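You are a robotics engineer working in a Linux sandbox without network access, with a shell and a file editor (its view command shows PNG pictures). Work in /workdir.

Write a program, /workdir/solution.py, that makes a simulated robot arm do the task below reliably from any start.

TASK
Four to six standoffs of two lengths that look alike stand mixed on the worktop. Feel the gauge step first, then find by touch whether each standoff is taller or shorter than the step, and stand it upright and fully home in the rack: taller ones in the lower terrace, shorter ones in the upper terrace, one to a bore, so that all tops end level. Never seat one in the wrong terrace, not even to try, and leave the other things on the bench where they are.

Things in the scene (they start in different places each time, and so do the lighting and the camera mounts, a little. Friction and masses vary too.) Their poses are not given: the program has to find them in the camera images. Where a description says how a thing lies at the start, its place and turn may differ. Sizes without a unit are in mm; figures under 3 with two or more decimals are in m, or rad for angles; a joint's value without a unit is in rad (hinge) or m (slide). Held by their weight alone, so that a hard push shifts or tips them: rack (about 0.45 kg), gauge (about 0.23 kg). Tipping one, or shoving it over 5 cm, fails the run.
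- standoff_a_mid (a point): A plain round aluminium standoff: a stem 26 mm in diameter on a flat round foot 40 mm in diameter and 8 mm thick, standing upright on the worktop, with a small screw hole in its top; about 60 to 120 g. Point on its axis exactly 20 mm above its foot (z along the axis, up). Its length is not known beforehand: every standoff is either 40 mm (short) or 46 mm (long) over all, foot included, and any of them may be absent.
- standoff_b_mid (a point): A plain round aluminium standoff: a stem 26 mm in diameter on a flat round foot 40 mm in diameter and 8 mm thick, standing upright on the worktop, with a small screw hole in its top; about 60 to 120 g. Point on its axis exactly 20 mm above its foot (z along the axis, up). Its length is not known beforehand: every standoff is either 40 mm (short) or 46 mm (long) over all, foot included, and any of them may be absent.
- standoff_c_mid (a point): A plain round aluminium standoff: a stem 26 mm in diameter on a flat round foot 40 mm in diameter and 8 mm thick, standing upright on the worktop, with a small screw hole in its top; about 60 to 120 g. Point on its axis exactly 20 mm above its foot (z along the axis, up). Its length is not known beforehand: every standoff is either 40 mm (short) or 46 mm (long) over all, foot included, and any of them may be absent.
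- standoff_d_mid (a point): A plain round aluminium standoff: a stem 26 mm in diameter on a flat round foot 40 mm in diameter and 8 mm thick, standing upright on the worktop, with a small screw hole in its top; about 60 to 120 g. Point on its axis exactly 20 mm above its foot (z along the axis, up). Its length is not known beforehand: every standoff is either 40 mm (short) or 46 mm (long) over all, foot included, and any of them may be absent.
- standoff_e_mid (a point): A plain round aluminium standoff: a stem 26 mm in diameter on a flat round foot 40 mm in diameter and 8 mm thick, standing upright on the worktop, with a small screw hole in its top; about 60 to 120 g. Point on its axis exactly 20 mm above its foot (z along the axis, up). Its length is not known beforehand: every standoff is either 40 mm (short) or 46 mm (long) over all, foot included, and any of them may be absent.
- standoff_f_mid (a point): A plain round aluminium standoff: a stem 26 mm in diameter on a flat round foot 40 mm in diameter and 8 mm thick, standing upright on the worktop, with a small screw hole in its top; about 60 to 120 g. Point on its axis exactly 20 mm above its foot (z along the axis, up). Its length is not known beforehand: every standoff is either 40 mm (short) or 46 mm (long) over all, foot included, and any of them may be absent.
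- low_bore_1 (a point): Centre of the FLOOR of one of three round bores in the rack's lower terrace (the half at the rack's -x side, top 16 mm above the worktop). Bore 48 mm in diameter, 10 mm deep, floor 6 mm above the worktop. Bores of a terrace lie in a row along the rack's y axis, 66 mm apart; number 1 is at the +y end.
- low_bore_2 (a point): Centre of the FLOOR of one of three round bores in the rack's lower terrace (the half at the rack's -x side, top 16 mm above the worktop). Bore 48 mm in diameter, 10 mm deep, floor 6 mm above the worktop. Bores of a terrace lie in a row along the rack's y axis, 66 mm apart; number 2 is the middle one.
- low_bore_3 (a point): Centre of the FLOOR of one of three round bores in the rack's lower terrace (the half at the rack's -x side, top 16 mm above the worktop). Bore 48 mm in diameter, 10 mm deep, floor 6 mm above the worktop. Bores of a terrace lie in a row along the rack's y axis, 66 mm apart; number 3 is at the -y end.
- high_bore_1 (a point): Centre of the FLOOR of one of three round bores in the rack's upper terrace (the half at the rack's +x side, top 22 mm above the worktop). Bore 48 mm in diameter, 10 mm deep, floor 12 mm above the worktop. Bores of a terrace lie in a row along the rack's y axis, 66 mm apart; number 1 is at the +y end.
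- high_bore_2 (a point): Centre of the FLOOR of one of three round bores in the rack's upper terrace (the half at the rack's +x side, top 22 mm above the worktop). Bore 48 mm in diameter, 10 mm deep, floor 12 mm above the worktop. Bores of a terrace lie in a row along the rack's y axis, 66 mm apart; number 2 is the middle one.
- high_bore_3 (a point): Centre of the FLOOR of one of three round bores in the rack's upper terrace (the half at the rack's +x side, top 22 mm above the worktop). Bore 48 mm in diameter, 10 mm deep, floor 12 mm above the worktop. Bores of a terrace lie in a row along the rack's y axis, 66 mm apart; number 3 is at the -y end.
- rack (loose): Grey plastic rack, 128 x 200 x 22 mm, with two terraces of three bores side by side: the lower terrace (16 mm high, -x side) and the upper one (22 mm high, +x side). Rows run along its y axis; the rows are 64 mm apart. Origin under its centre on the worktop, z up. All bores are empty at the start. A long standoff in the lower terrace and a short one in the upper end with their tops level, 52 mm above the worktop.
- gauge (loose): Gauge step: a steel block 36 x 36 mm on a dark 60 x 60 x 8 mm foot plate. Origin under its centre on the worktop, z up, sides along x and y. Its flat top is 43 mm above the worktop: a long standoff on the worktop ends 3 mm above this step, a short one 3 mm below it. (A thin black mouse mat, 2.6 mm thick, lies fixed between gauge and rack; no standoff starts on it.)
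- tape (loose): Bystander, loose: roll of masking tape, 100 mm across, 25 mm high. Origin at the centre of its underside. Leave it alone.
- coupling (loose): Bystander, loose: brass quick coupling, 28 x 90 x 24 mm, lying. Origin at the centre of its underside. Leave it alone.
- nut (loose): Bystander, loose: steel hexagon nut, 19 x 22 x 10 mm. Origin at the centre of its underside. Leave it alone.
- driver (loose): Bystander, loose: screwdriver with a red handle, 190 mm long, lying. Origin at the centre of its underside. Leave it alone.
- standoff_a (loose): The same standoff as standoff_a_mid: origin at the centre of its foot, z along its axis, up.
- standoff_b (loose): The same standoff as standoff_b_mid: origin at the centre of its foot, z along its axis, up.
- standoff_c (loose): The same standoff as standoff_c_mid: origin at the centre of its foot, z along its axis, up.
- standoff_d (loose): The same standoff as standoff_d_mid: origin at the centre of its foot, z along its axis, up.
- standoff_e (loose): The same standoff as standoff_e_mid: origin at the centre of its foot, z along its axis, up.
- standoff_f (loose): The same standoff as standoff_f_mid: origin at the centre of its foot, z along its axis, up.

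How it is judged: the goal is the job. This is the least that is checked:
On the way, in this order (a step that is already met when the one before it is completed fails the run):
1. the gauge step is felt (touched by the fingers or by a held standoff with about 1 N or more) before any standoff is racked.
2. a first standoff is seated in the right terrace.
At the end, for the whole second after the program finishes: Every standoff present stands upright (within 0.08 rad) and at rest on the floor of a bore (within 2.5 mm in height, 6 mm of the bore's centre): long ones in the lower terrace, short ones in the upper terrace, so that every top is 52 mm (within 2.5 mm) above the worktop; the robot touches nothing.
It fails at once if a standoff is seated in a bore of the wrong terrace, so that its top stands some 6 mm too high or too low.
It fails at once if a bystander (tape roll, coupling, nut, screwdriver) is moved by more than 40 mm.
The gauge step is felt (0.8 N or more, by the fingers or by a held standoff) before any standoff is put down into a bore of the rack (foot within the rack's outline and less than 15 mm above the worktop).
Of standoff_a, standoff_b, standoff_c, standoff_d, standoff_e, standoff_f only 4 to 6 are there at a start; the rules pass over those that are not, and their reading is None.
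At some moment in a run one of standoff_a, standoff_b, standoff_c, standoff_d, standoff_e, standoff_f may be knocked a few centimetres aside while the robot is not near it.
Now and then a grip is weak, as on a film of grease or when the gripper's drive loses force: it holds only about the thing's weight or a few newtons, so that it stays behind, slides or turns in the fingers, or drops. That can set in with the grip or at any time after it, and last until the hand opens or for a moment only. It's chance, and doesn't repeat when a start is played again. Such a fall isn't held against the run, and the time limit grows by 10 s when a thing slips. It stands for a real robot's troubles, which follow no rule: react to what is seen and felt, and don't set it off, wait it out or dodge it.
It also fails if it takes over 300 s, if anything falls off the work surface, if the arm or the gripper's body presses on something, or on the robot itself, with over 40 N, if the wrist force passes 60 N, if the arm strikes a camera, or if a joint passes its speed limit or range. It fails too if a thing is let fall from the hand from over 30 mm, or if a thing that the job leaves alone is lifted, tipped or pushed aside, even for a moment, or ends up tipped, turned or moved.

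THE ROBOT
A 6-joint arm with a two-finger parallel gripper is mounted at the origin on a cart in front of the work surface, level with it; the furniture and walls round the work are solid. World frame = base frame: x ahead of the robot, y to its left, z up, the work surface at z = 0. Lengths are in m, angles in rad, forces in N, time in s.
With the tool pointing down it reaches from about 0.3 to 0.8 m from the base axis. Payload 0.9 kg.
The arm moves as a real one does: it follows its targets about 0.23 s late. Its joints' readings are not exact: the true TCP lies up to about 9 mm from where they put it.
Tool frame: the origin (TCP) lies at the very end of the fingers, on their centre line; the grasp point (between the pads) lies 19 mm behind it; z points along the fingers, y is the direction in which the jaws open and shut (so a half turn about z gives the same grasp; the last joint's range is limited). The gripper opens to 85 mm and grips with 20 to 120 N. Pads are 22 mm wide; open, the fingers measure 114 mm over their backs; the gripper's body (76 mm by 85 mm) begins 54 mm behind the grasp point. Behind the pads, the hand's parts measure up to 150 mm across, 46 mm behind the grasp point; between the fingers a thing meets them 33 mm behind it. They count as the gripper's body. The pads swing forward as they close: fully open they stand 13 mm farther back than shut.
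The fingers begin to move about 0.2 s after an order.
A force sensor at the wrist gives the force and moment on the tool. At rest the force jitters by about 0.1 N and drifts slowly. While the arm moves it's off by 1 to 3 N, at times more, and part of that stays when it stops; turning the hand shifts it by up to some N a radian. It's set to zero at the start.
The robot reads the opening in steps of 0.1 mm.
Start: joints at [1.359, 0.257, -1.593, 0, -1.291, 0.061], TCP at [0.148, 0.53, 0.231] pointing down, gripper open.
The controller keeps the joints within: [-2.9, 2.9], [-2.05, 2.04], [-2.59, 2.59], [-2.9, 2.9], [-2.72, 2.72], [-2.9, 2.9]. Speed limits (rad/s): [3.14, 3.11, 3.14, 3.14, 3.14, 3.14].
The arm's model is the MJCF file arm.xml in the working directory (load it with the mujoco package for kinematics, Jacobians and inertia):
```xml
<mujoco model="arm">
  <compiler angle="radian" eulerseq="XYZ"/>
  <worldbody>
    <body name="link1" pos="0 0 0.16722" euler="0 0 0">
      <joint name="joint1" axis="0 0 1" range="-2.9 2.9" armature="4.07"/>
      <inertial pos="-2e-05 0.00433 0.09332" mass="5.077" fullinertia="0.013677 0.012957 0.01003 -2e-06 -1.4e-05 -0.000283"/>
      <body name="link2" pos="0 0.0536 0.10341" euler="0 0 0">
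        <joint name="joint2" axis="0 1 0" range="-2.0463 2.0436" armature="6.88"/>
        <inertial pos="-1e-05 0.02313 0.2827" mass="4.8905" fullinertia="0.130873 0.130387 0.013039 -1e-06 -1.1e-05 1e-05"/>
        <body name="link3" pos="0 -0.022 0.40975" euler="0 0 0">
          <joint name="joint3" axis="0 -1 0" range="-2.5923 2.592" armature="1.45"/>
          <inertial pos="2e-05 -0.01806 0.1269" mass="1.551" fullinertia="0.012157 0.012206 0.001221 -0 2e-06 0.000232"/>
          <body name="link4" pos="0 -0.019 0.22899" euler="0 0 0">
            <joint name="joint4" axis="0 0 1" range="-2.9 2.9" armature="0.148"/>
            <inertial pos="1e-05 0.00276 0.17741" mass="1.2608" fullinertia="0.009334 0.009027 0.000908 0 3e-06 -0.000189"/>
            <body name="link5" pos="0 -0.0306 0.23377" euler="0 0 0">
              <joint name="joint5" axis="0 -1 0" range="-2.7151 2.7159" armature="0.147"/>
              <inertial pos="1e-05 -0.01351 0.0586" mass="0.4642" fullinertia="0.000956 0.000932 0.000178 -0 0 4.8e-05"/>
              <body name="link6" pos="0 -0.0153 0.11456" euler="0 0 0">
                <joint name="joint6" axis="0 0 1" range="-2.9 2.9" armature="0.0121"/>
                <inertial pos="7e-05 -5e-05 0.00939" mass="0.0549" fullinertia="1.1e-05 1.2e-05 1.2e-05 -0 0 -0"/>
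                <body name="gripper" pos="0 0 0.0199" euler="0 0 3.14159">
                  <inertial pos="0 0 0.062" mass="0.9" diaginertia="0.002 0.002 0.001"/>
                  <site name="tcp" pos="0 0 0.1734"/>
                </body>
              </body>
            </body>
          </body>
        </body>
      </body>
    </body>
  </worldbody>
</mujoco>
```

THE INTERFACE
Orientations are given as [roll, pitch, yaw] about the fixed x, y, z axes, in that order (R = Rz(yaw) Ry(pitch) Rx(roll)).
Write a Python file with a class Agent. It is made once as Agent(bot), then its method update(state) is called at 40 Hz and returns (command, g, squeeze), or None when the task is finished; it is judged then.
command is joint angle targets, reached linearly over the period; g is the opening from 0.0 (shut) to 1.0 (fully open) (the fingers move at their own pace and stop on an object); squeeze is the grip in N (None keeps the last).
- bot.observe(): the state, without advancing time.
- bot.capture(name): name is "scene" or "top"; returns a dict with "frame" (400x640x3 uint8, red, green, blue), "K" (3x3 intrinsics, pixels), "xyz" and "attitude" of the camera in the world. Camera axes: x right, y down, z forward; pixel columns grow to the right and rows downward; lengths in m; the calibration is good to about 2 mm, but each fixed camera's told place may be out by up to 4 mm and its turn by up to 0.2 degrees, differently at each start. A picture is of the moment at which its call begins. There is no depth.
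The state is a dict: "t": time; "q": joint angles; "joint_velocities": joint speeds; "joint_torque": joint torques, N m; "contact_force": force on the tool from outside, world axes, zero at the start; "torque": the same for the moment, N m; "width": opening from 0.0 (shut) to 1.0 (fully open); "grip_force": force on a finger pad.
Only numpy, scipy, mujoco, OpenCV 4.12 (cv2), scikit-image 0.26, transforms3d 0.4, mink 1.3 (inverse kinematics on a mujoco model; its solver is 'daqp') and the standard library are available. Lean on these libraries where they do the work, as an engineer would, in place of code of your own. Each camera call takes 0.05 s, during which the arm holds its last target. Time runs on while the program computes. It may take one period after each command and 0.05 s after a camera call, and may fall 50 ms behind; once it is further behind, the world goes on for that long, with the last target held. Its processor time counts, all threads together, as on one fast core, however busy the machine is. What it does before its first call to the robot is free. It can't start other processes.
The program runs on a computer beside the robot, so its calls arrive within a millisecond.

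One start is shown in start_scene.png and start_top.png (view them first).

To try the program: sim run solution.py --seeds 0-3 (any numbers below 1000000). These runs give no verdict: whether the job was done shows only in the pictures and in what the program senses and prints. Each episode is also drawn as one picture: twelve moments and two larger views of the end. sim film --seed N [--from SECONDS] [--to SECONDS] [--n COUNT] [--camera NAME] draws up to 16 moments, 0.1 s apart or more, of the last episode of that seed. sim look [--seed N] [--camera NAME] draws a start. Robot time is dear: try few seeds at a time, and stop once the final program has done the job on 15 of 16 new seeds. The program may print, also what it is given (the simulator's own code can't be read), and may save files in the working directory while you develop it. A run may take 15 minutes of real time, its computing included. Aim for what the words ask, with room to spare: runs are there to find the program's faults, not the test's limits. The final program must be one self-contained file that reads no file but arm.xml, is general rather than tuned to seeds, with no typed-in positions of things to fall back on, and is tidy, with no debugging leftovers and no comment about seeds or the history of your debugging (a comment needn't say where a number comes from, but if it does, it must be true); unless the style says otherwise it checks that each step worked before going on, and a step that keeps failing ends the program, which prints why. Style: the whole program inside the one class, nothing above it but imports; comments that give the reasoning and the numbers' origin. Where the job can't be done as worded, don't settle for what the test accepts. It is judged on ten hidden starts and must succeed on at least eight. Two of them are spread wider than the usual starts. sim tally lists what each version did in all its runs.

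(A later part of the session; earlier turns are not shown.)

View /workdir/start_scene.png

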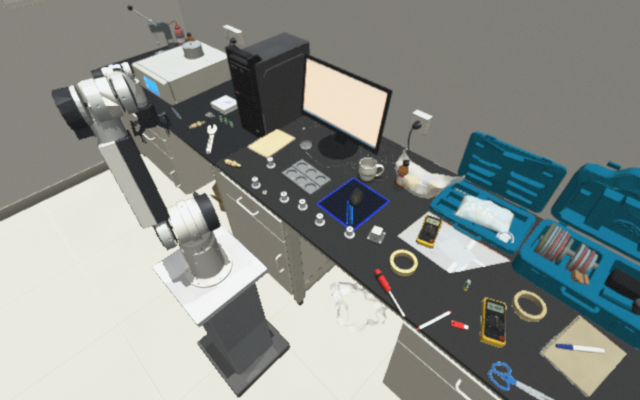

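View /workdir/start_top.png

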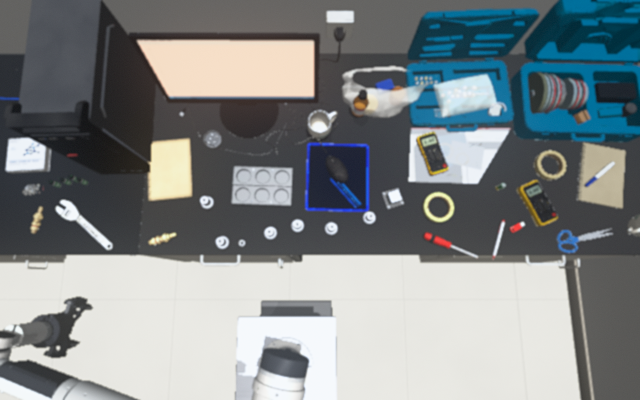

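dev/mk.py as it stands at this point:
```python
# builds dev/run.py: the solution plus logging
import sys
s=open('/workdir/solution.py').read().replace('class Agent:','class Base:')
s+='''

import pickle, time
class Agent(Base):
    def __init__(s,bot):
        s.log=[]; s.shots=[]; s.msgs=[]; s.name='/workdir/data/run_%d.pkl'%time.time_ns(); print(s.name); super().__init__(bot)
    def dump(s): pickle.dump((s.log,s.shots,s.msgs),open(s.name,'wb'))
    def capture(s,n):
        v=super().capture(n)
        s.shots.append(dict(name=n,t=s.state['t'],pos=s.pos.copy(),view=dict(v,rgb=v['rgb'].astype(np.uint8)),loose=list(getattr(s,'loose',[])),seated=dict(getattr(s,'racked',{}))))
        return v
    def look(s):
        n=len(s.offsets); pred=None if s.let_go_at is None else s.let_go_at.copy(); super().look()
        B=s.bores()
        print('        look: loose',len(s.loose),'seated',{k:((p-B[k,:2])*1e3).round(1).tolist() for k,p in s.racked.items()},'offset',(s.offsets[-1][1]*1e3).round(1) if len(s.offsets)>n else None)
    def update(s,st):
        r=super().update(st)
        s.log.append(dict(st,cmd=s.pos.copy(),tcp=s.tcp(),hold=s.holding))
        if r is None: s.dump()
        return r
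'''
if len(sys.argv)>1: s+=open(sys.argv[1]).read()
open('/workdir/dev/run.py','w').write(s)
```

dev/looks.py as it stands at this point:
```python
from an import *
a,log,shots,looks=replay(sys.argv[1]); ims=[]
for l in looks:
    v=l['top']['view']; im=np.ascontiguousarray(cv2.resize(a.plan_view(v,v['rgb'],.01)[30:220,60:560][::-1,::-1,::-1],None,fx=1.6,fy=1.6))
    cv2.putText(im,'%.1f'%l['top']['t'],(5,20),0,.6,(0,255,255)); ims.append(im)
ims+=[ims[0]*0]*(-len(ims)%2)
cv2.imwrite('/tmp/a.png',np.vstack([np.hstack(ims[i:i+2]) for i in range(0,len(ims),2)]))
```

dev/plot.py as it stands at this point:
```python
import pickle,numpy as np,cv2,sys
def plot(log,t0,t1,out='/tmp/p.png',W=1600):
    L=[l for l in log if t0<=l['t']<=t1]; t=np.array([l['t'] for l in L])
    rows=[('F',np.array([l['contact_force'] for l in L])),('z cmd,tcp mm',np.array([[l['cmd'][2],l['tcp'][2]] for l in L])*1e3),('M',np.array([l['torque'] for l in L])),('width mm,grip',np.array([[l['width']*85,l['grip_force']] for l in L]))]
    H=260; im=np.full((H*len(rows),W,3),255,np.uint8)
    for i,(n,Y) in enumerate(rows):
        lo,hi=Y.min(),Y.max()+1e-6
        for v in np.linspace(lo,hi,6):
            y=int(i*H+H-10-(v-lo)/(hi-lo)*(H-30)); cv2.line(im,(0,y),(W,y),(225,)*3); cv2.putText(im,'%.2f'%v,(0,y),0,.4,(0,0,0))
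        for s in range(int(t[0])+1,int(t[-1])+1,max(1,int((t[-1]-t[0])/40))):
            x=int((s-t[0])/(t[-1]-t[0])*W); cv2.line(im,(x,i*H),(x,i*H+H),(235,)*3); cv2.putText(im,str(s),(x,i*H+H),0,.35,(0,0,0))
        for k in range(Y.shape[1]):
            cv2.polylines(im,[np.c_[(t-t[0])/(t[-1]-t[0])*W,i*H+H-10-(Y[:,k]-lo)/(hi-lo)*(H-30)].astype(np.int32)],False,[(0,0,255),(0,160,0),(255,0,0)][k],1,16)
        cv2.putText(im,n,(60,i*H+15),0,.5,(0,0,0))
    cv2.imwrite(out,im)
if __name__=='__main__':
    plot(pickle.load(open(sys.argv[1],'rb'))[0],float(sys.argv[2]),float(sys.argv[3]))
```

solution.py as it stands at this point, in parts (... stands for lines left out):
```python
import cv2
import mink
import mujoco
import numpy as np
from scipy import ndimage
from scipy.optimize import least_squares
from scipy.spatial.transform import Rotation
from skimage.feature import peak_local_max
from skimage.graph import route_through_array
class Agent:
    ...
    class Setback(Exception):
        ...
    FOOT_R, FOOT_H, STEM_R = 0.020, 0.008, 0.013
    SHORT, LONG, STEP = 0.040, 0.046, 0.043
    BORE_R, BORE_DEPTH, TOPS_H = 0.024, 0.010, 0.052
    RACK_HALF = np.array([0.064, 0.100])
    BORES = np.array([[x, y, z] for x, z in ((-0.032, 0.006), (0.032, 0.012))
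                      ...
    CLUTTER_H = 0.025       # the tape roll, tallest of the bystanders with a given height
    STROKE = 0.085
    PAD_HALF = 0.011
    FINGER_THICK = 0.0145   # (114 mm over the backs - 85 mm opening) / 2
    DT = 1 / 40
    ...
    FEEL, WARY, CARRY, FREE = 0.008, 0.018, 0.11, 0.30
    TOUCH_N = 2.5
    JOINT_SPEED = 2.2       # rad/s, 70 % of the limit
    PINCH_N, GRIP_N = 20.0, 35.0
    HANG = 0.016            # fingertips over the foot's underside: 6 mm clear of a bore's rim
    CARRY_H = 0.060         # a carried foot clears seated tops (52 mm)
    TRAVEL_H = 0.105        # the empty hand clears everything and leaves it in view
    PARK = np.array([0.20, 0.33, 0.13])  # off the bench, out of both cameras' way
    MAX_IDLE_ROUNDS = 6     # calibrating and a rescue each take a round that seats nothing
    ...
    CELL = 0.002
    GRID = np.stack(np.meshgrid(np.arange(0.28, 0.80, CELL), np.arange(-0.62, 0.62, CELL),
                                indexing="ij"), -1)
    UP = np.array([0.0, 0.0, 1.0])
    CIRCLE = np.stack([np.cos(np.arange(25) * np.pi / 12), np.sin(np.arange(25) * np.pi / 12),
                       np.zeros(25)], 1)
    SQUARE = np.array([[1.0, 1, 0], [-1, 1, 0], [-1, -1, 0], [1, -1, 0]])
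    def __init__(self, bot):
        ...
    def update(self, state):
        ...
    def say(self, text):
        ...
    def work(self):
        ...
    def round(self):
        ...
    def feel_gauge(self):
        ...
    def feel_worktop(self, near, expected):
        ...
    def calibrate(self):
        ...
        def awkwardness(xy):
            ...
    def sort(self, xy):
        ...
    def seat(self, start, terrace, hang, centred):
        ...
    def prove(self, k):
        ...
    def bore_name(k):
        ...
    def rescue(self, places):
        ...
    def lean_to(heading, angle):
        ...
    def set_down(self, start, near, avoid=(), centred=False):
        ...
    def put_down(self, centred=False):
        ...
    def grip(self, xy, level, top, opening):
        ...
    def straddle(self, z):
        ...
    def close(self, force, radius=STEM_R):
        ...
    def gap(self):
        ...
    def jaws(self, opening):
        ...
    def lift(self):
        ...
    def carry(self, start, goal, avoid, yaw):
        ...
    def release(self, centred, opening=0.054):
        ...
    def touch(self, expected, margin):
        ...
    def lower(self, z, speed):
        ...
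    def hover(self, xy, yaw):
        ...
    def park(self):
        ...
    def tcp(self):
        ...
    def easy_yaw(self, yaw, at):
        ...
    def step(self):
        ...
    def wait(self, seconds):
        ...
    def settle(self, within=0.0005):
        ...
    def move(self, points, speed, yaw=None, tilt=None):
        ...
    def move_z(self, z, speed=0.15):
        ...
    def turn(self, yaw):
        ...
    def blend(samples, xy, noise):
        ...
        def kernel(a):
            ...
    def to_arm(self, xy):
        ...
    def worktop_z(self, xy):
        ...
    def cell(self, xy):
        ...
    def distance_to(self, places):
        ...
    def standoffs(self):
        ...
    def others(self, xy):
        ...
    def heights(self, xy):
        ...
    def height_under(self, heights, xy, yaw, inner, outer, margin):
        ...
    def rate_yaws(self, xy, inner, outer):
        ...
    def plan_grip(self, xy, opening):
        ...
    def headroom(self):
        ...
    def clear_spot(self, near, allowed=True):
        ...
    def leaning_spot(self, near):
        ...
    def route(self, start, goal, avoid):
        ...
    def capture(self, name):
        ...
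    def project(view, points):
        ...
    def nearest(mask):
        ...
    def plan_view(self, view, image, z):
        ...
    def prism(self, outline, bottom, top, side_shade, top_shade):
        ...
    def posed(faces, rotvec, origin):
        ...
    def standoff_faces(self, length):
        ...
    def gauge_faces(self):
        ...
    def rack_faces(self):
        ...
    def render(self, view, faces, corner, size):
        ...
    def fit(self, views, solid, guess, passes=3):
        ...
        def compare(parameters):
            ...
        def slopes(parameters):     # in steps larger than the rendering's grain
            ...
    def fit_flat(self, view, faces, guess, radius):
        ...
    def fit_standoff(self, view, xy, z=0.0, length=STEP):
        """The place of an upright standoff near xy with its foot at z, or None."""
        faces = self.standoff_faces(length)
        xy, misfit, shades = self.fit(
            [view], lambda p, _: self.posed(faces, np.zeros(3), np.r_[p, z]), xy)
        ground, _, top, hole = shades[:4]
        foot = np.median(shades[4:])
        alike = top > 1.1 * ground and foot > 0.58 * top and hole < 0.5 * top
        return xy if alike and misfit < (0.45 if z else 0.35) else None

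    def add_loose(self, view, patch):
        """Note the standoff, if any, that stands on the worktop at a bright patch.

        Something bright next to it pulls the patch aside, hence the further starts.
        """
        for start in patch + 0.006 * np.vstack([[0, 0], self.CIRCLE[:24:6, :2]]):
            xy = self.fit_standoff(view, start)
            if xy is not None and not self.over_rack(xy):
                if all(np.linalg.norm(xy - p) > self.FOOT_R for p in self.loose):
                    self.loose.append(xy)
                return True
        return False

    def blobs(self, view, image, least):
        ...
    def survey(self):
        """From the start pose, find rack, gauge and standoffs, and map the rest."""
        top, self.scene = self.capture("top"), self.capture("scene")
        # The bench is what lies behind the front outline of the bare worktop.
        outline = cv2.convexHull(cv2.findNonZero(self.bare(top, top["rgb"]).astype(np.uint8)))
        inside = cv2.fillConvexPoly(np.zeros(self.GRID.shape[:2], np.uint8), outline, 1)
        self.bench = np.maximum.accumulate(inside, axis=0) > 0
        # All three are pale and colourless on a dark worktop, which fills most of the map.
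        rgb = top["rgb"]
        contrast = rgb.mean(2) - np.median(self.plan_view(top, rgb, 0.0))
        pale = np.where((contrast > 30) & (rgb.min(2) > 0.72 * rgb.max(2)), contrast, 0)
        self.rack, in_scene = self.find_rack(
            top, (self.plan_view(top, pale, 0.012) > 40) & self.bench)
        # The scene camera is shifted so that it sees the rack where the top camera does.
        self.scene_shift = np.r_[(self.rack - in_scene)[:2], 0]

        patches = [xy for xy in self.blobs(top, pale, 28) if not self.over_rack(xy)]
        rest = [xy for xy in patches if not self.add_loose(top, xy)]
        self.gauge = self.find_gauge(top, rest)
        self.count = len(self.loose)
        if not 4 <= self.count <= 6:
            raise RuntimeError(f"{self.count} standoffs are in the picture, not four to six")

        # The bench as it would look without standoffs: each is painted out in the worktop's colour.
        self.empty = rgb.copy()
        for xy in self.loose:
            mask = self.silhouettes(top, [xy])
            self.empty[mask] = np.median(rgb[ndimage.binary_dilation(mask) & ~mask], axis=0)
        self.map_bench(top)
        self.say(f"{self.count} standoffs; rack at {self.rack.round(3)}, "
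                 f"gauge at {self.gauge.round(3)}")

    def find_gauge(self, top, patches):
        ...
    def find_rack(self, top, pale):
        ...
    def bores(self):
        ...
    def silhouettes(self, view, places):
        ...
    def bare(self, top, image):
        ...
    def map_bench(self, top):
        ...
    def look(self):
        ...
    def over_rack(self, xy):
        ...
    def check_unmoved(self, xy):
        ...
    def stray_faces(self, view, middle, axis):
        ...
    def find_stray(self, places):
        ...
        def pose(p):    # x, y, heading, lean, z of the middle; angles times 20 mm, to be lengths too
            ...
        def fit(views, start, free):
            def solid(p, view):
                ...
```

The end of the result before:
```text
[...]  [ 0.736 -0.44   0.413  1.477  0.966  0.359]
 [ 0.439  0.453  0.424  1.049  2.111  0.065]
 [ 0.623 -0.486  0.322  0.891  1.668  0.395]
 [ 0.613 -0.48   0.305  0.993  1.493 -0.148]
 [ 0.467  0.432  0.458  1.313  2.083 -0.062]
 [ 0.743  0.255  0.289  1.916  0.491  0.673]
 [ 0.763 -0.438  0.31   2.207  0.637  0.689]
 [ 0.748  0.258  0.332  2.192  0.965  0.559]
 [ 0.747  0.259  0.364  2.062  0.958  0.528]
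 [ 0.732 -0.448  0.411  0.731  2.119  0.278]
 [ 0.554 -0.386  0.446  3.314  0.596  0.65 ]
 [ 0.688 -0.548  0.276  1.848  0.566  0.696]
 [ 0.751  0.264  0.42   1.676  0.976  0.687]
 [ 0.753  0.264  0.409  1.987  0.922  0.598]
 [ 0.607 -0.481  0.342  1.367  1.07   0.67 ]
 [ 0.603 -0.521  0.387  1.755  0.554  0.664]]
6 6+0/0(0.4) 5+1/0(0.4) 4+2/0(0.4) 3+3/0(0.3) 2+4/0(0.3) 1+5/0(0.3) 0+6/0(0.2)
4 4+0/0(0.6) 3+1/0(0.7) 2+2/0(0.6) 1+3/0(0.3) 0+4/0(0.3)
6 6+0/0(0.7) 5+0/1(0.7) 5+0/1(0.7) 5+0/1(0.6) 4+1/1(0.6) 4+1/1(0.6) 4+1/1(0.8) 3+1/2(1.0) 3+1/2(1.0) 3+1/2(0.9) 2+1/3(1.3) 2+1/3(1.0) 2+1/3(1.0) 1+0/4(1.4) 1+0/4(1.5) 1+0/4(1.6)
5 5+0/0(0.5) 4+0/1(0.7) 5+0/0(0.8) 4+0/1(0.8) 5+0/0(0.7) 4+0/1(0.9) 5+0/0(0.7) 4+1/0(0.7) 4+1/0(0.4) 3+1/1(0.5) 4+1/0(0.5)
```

```bash
cd /workdir; python3 - <<'E'
s=open('solution.py').read()
i=s.index("        alike = top >"); j=s.index("    def add_loose")
s=s[:i]+'''        # On the worktop true standoffs gave misfits up to 0.17, tops at least 5 times as bright
        # as the ground, feet 0.7 to 1.2 times and holes under 0.4 times as bright as the top.
        # The pale rack gives much less contrast.
        most_misfit, contrast = (0.45, 1.1) if z else (0.32, 2.5)
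        alike = top > contrast * ground and 0.55 * top < foot < 1.5 * top and hole < 0.5 * top
        return xy if alike and misfit < most_misfit else None

'''+s[j:]
s=s.replace("if not self.over_rack(xy)]\n","if not self.over_rack(xy)][:20]\n")
open('solution.py','w').write(s)
E
python3 dev/mk.py; time sim run dev/run.py --seeds 4-7
```

```text
seed 4: ran (196.92 s, 4.58 s of it while the program computed)
  peaks (forces smoothed over 0.04 s; joint_speed as a share of its limit): {'wrist_N': 16.01, 'joint_speed': 0.57}
  printed:
    /workdir/data/run_1799224943612563743.pkl
    [  0.0 s] 6 standoffs; rack at [ 0.603  0.103 -0.009], gauge at [ 0.558 -0.366  0.143]
    [ 11.1 s] gauge step felt: 43.1 mm
            look: loose 6 seated {} offset [7.6 3.8]
    [ 31.4 s] standoff at [0.446 0.1  ] ends +3.4 mm from the step
    [ 47.9 s] let go in bore 2 of the lower terrace, -3.8 mm from the expected depth
            look: loose 5 seated {1: [-0.5, -1.4]} offset None
    [ 55.2 s] the standoff in bore 2 of the lower terrace is home
            look: loose 5 seated {1: [-0.7, -1.5]} offset None
    [ 66.2 s] standoff at [0.513 0.253] ends -3.0 mm from the step
    [ 80.8 s] let go in bore 1 of the upper terrace, +0.8 mm from the expected depth
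            look: loose 4 seated {1: [-0.7, -1.5], 3: [0.3, -2.8]} offset [6.8 6.2]
    [ 91.5 s] standoff at [0.388 0.178] ends -3.0 mm from the step
    [109.8 s] let go in bore 2 of the upper terrace, +0.5 mm from the expected depth
            look: loose 3 seated {1: [-0.7, -1.6], 3: [0.2, -2.9], 4: [-0.6, 0.1]} offset [7.6 5.6]
    [120.2 s] standoff at [ 0.418 -0.125] ends +3.0 mm from the step
    [135.9 s] let go in bore 3 of the lower terrace, +0.2 mm from the expected depth
            look: loose 2 seated {1: [-0.8, -1.5], 2: [-1.1, 0.4], 3: [0.2, -2.9], 4: [-0.6, 0.1]} offset [8.7 4.5]
    [146.5 s] standoff at [ 0.433 -0.198] ends +3.0 mm from the step
    [164.2 s] let go in bore 1 of the lower terrace, +0.2 mm from the expected depth
            look: loose 1 seated {0: [0.4, -0.2], 1: [-0.7, -1.6], 2: [-1.1, 0.5], 3: [0.2, -2.8], 4: [-0.6, 0.1]} offset [6.7 5.6]
    [175.4 s] standoff at [ 0.439 -0.305] ends -3.0 mm from the step
    [192.7 s] let go in bore 3 of the upper terrace, +0.5 mm from the expected depth
            look: loose 0 seated {0: [0.4, -0.2], 1: [-0.7, -1.5], 2: [-1.1, 0.5], 3: [0.2, -2.9], 4: [-0.6, 0.1], 5: [-0.2, 0.3]} offset [8.5 4.9]
    [195.2 s] done: all 6 standoffs are seated
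seed 5: ran (200.34 s, 6.02 s of it while the program computed)
  peaks (forces smoothed over 0.04 s; joint_speed as a share of its limit): {'wrist_N': 14.38, 'joint_speed': 0.59}
  printed:
    /workdir/data/run_1799224943520964113.pkl
    [  0.0 s] 6 standoffs; rack at [ 0.595  0.122 -0.179], gauge at [ 0.538 -0.353 -0.279]
    [ 13.2 s] gauge step felt: 43.1 mm
            look: loose 6 seated {} offset [4.6 4.2]
    [ 33.8 s] standoff at [0.463 0.084] ends +2.8 mm from the step
    [ 48.5 s] let go in bore 3 of the lower terrace, +0.5 mm from the expected depth
            look: loose 5 seated {2: [-0.2, -0.6]} offset [4.7 4.7]
    [ 59.1 s] standoff at [ 0.497 -0.013] ends +2.8 mm from the step
    [ 76.0 s] let go in bore 2 of the lower terrace, +1.0 mm from the expected depth
            look: loose 4 seated {1: [0.8, -0.8], 2: [-0.2, -0.6]} offset [3.9 5.4]
    [ 87.2 s] standoff at [0.47  0.233] ends -3.0 mm from the step
    [102.3 s] let go in bore 1 of the upper terrace, +1.2 mm from the expected depth
            look: loose 3 seated {1: [0.8, -0.8], 2: [-0.2, -0.6], 3: [0.8, -1.2]} offset [3.  6.5]
    [108.6 s] standoff at [0.392 0.239] ends -3.3 mm from the step
    [116.4 s] setback: the standoff slipped out of the fingers
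            look: loose 3 seated {1: [0.8, -0.8], 2: [-0.2, -0.6], 3: [0.8, -1.2]} offset None
    [122.8 s] standoff at [0.391 0.236] ends -3.3 mm from the step
    [139.8 s] let go in bore 2 of the upper terrace, +1.4 mm from the expected depth
            look: loose 2 seated {1: [0.8, -0.8], 2: [-0.2, -0.6], 3: [0.7, -1.2], 4: [-0.3, -0.4]} offset [4.  6.1]
    [151.2 s] standoff at [ 0.438 -0.179] ends -3.2 mm from the step
    [167.1 s] let go in bore 3 of the upper terrace, +0.7 mm from the expected depth
            look: loose 1 seated {1: [0.8, -0.8], 2: [-0.2, -0.6], 3: [0.7, -1.2], 4: [-0.3, -0.3], 5: [-0.3, -0.1]} offset [4.6 5.4]
    [177.6 s] standoff at [ 0.422 -0.296] ends +2.9 mm from the step
    [196.4 s] let go in bore 1 of the lower terrace, +0.5 mm from the expected depth
            look: loose 0 seated {0: [0.7, -0.1], 1: [0.8, -0.8], 2: [-0.2, -0.6], 3: [0.7, -1.2], 4: [-0.3, -0.3], 5: [-0.3, -0.1]} offset [2.8 6. ]
    [198.6 s] done: all 6 standoffs are seated
seed 6: ran (193.36 s, 6.31 s of it while the program computed)
  peaks (forces smoothed over 0.04 s; joint_speed as a share of its limit): {'wrist_N': 24.28, 'joint_speed': 0.52}
  printed:
    /workdir/data/run_1799224943518536949.pkl
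    [  0.0 s] 4 standoffs; rack at [0.588 0.174 0.024], gauge at [ 0.566 -0.37  -0.105]
    [ 11.8 s] gauge step felt: 43.1 mm
            look: loose 3 seated {} offset [1.6 5.4]
    [ 39.8 s] standoff at [ 0.423 -0.166] ends +3.2 mm from the step
    [ 54.6 s] let go in bore 3 of the lower terrace, +2.3 mm from the expected depth
            look: loose 3 seated {2: [1.6, -0.1]} offset None
    [ 61.6 s] a standoff at [0.558 0.107 0.004] leans by 0.06 rad; standing it up
            look: loose 4 seated {} offset None
    [ 86.5 s] standoff at [0.484 0.181] ends +3.1 mm from the step
    [101.0 s] let go in bore 2 of the lower terrace, +0.1 mm from the expected depth
            look: loose 3 seated {1: [-0.4, -0.4]} offset [2.  5.6]
    [112.7 s] standoff at [0.567 0.036] ends +3.1 mm from the step
    [128.6 s] let go in bore 3 of the lower terrace, -3.7 mm from the expected depth
            look: loose 2 seated {1: [-0.4, -0.4], 2: [-0.9, 0.0]} offset None
    [135.9 s] the standoff in bore 3 of the lower terrace is home
            look: loose 2 seated {1: [-0.3, -0.4], 2: [-1.0, -0.0]} offset None
    [146.0 s] standoff at [0.465 0.382] ends -2.9 mm from the step
    [161.0 s] let go in bore 1 of the upper terrace, +0.2 mm from the expected depth
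            look: loose 1 seated {1: [-0.3, -0.4], 2: [-1.0, -0.0], 3: [0.5, -0.4]} offset [1.4 5.9]
    [172.6 s] standoff at [ 0.465 -0.168] ends -3.0 mm from the step
    [189.3 s] let go in bore 2 of the upper terrace, +0.1 mm from the expected depth
            look: loose 0 seated {1: [-0.4, -0.3], 2: [-1.1, -0.0], 3: [0.5, -0.4], 4: [0.2, -0.2]} offset [1.5 5.9]
    [191.6 s] done: all 4 standoffs are seated
seed 7: ran (158.91 s, 4.21 s of it while the program computed)
  peaks (forces smoothed over 0.04 s; joint_speed as a share of its limit): {'wrist_N': 17.2, 'joint_speed': 0.6}
  printed:
    /workdir/data/run_1799224943568118412.pkl
    [  0.0 s] 5 standoffs; rack at [0.603 0.061 0.117], gauge at [ 0.537 -0.39   0.268]
    [ 11.2 s] gauge step felt: 43.1 mm
            look: loose 5 seated {} offset [3.  2.9]
    [ 32.5 s] standoff at [0.444 0.031] ends -2.7 mm from the step
    [ 48.1 s] let go in bore 2 of the upper terrace, +1.7 mm from the expected depth
            look: loose 4 seated {4: [0.9, -0.6]} offset [2.  3.3]
    [ 57.6 s] standoff at [0.471 0.191] ends +3.1 mm from the step
    [ 73.2 s] let go in bore 1 of the lower terrace, +0.3 mm from the expected depth
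            look: loose 3 seated {0: [0.6, -0.3], 4: [1.0, -0.7]} offset [1.7 3.4]
    [ 83.8 s] standoff at [ 0.387 -0.123] ends -2.9 mm from the step
    [ 99.5 s] let go in bore 3 of the upper terrace, +0.3 mm from the expected depth
            look: loose 2 seated {0: [0.6, -0.3], 4: [1.0, -0.7], 5: [0.2, -0.1]} offset [2.  3.2]
    [111.6 s] standoff at [0.407 0.275] ends -2.9 mm from the step
    [127.1 s] let go in bore 1 of the upper terrace, +0.4 mm from the expected depth
            look: loose 1 seated {0: [0.7, -0.3], 3: [0.2, -0.7], 4: [1.0, -0.7], 5: [0.2, -0.1]} offset [1.4 4.1]
    [137.5 s] standoff at [ 0.402 -0.267] ends +3.0 mm from the step
    [154.7 s] let go in bore 2 of the lower terrace, +0.2 mm from the expected depth
            look: loose 0 seated {0: [0.7, -0.3], 1: [0.0, 0.0], 3: [0.2, -0.7], 4: [0.9, -0.5], 5: [0.2, -0.1]} offset [2.2 3.3]
    [157.1 s] done: all 5 standoffs are seated
seed 4 drawn, picture: /workdir/pics/film_32_4.png
seed 5 drawn, picture: /workdir/pics/film_32_5.png
seed 6 drawn, picture: /workdir/pics/film_32_6.png
seed 7 drawn, picture: /workdir/pics/film_32_7.png
4 run

real	4m28.261s
user	0m0.024s
sys	0m0.009s
```

```bash
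cd /workdir; OMP_NUM_THREADS=1 python3 dev/looks.py data/run_1799224943518536949.pkl; python3 dev/plot.py data/run_1799224943518536949.pkl 10 65
cat > dev/lv.py <<'E'
import pickle,sys,numpy as np
np.set_printoptions(precision=1,suppress=True)
for f in sys.argv[1:]:
    log=pickle.load(open(f,'rb'))[0]; print(f); last=-9
    for l in log:
        if l['width']<.02 and l['grip_force']>1.5 and l['t']>last+1.5: last=l['t']; print('  %.1f'%l['t'],l['tcp']*1e3,'r %.0f'%(np.hypot(*l['tcp'][:2])*1e3))
E
python3 dev/lv.py data/run_1799224943518536949.pkl
```

View /tmp/a.png

View /tmp/p.png

```text
data/run_1799224943518536949.pkl
  8.2 [ 565.9 -370.2   48.2] r 676
  11.7 [ 522.  -432.     5.1] r 678
  36.5 [ 395.3 -219.9    3.6] r 452
  39.7 [ 424.4 -161.2   49.8] r 454
  61.5 [560.6 112.5  56.6] r 572
  83.5 [459.6 245.3   4.1] r 521
  86.4 [486.  185.9  50.2] r 520
  108.5 [599.9 -16.8   4.6] r 600
  112.6 [569.1  41.3  50.5] r 571
  135.8 [558.3 112.9  56.6] r 570
  142.0 [505.7 335.3   4.7] r 607
  145.9 [466.3 387.1  44.8] r 606
  168.4 [ 440.  -224.3    3.9] r 494
  172.4 [ 467.1 -164.3   44. ] r 495
```

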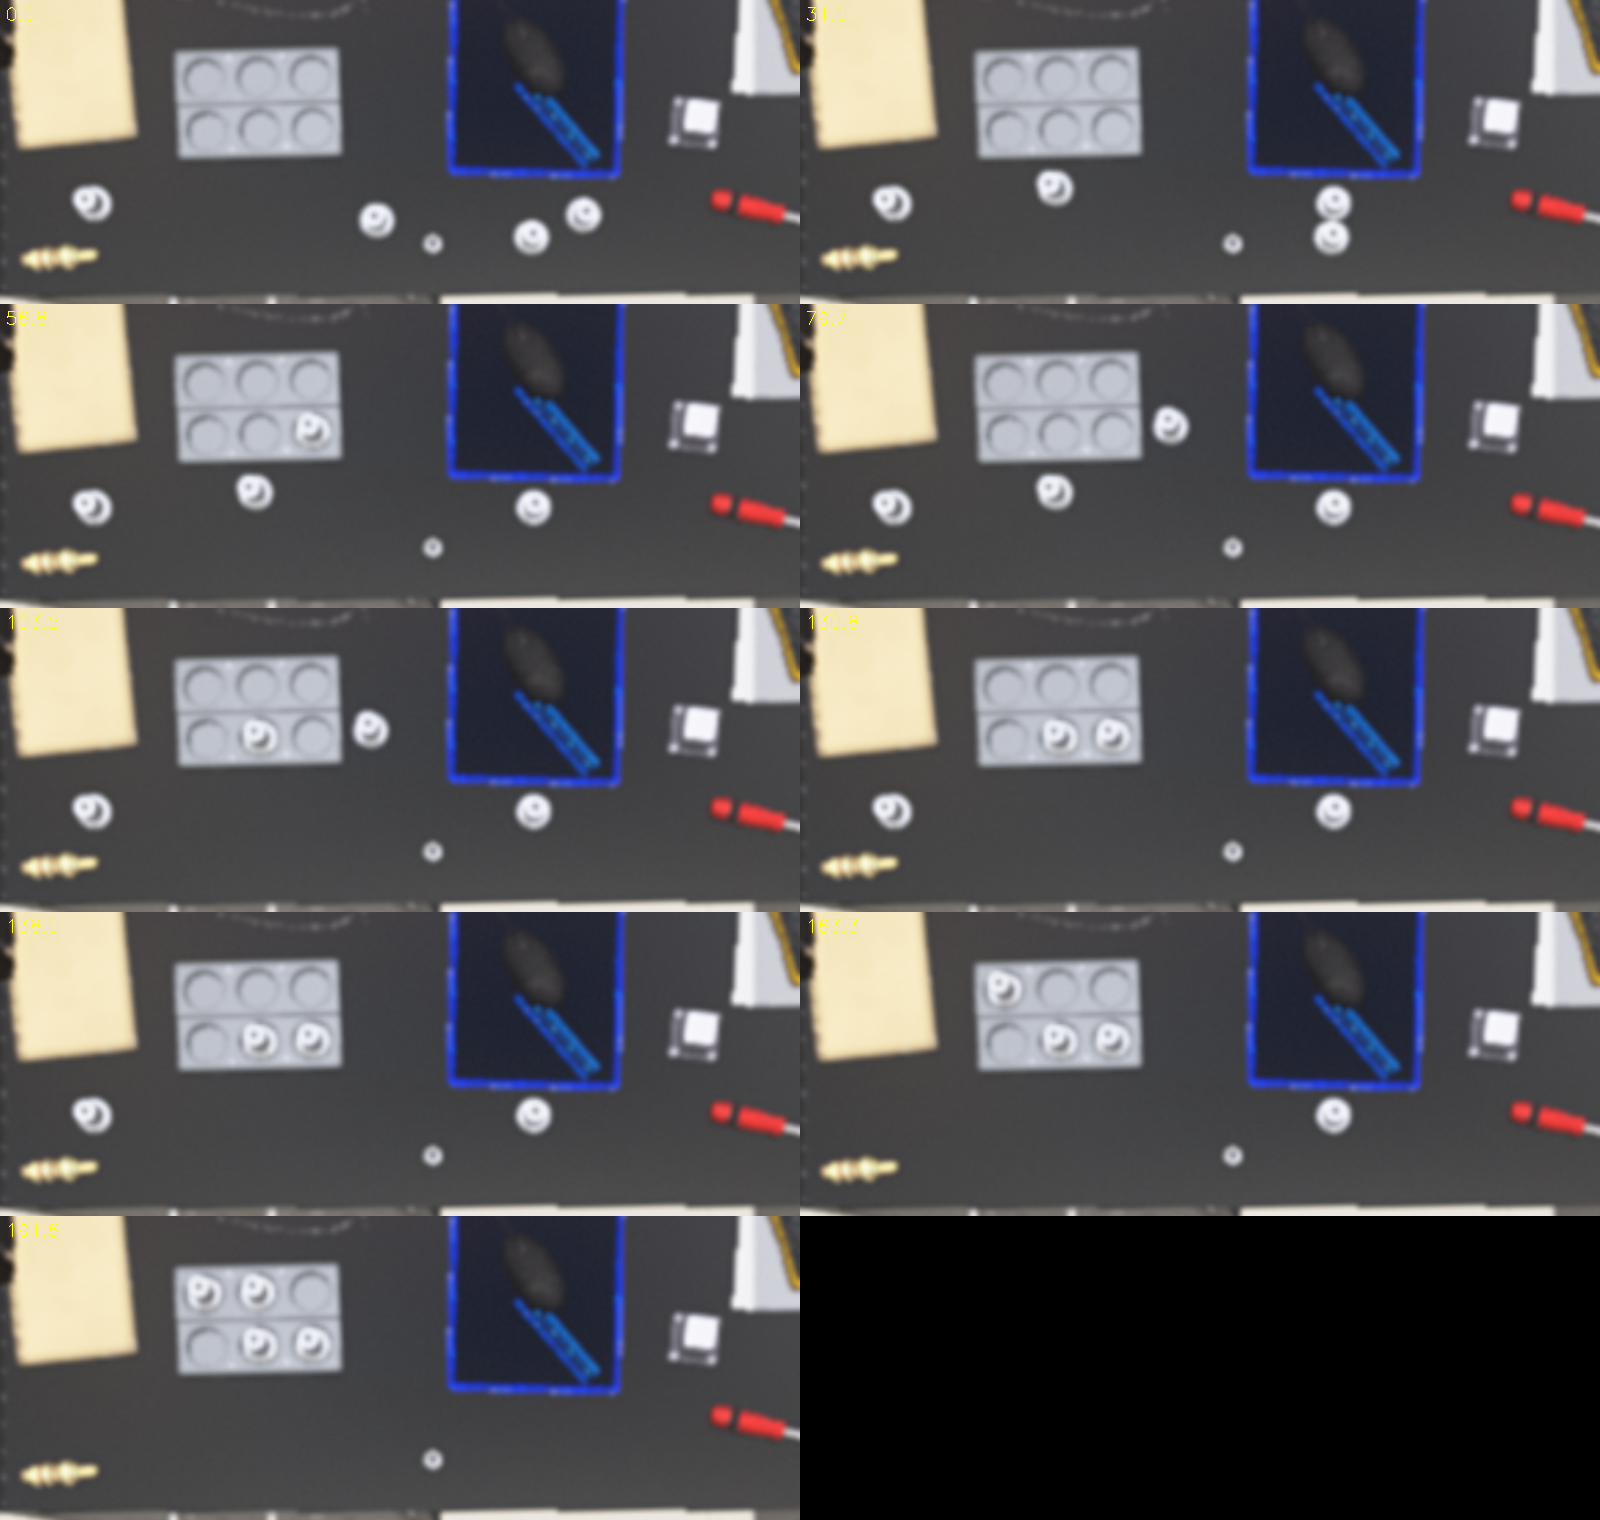

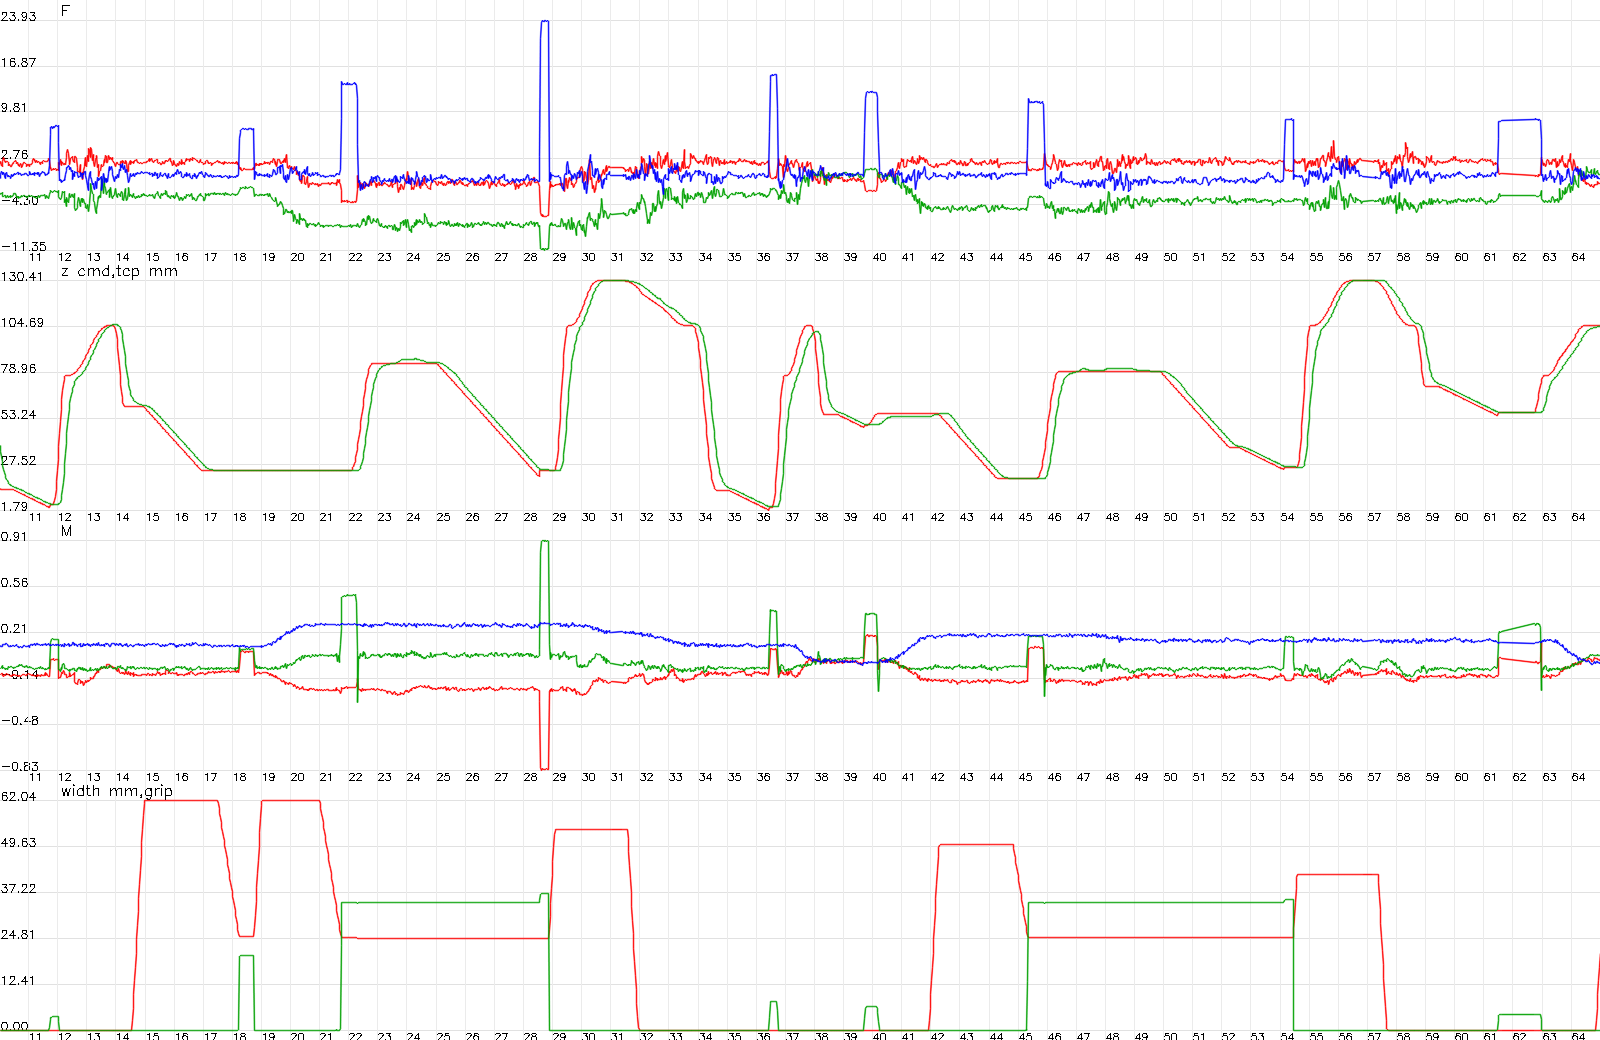

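```bash
cd /workdir; python3 - <<'E'
import pickle,glob,numpy as np
np.set_printoptions(precision=2,suppress=True,linewidth=200)
for f in sorted(glob.glob('data/run_17992236*')+glob.glob('data/run_17992249*')):
    log=pickle.load(open(f,'rb'))[0]; P=[]; last=-9
    for i,l in enumerate(log):
        if l['width']<.02 and l['grip_force']>1.5 and l['t']>last+1.5:
            last=l['t']
            if l['tcp'][2]<.015: P.append(log[i+3]['tcp']*1e3)
    P=np.array(P); r=np.hypot(P[:,0],P[:,1]); A=np.c_[r*0+1,(r-500)/100]; w=np.linalg.lstsq(A,P[:,2])[0]
    print(w,'resid',P[:,2]-A@w,'y',P[:,1].round())
E
```

```text
[3.92 0.67] resid [-0.  0.  0.  0. -0. -0.] y [-370.  163.    6.  374.    5.  -87.]
[3.92 0.68] resid [ 0.   -0.    0.01 -0.   -0.01] y [-422.  283.   65. -119. -192.]
[3.91 0.69] resid [ 0.01  0.01 -0.   -0.01  0.   -0.01] y [-432. -220.  245.  -17.  335. -224.]
[3.91 0.69] resid [ 0. -0.  0. -0.  0. -0.] y [-412.  152.   54.  295. -113. -236.]
[3.92 0.69] resid [ 0.    0.   -0.    0.01 -0.01 -0.  ] y [-450.  -31.  131.  -65.  221. -208.]
[3.92 0.68] resid [ 0.01  0.   -0.    0.    0.   -0.01 -0.01] y [-430.   40.  313.  120.  -57. -134. -355.]
```

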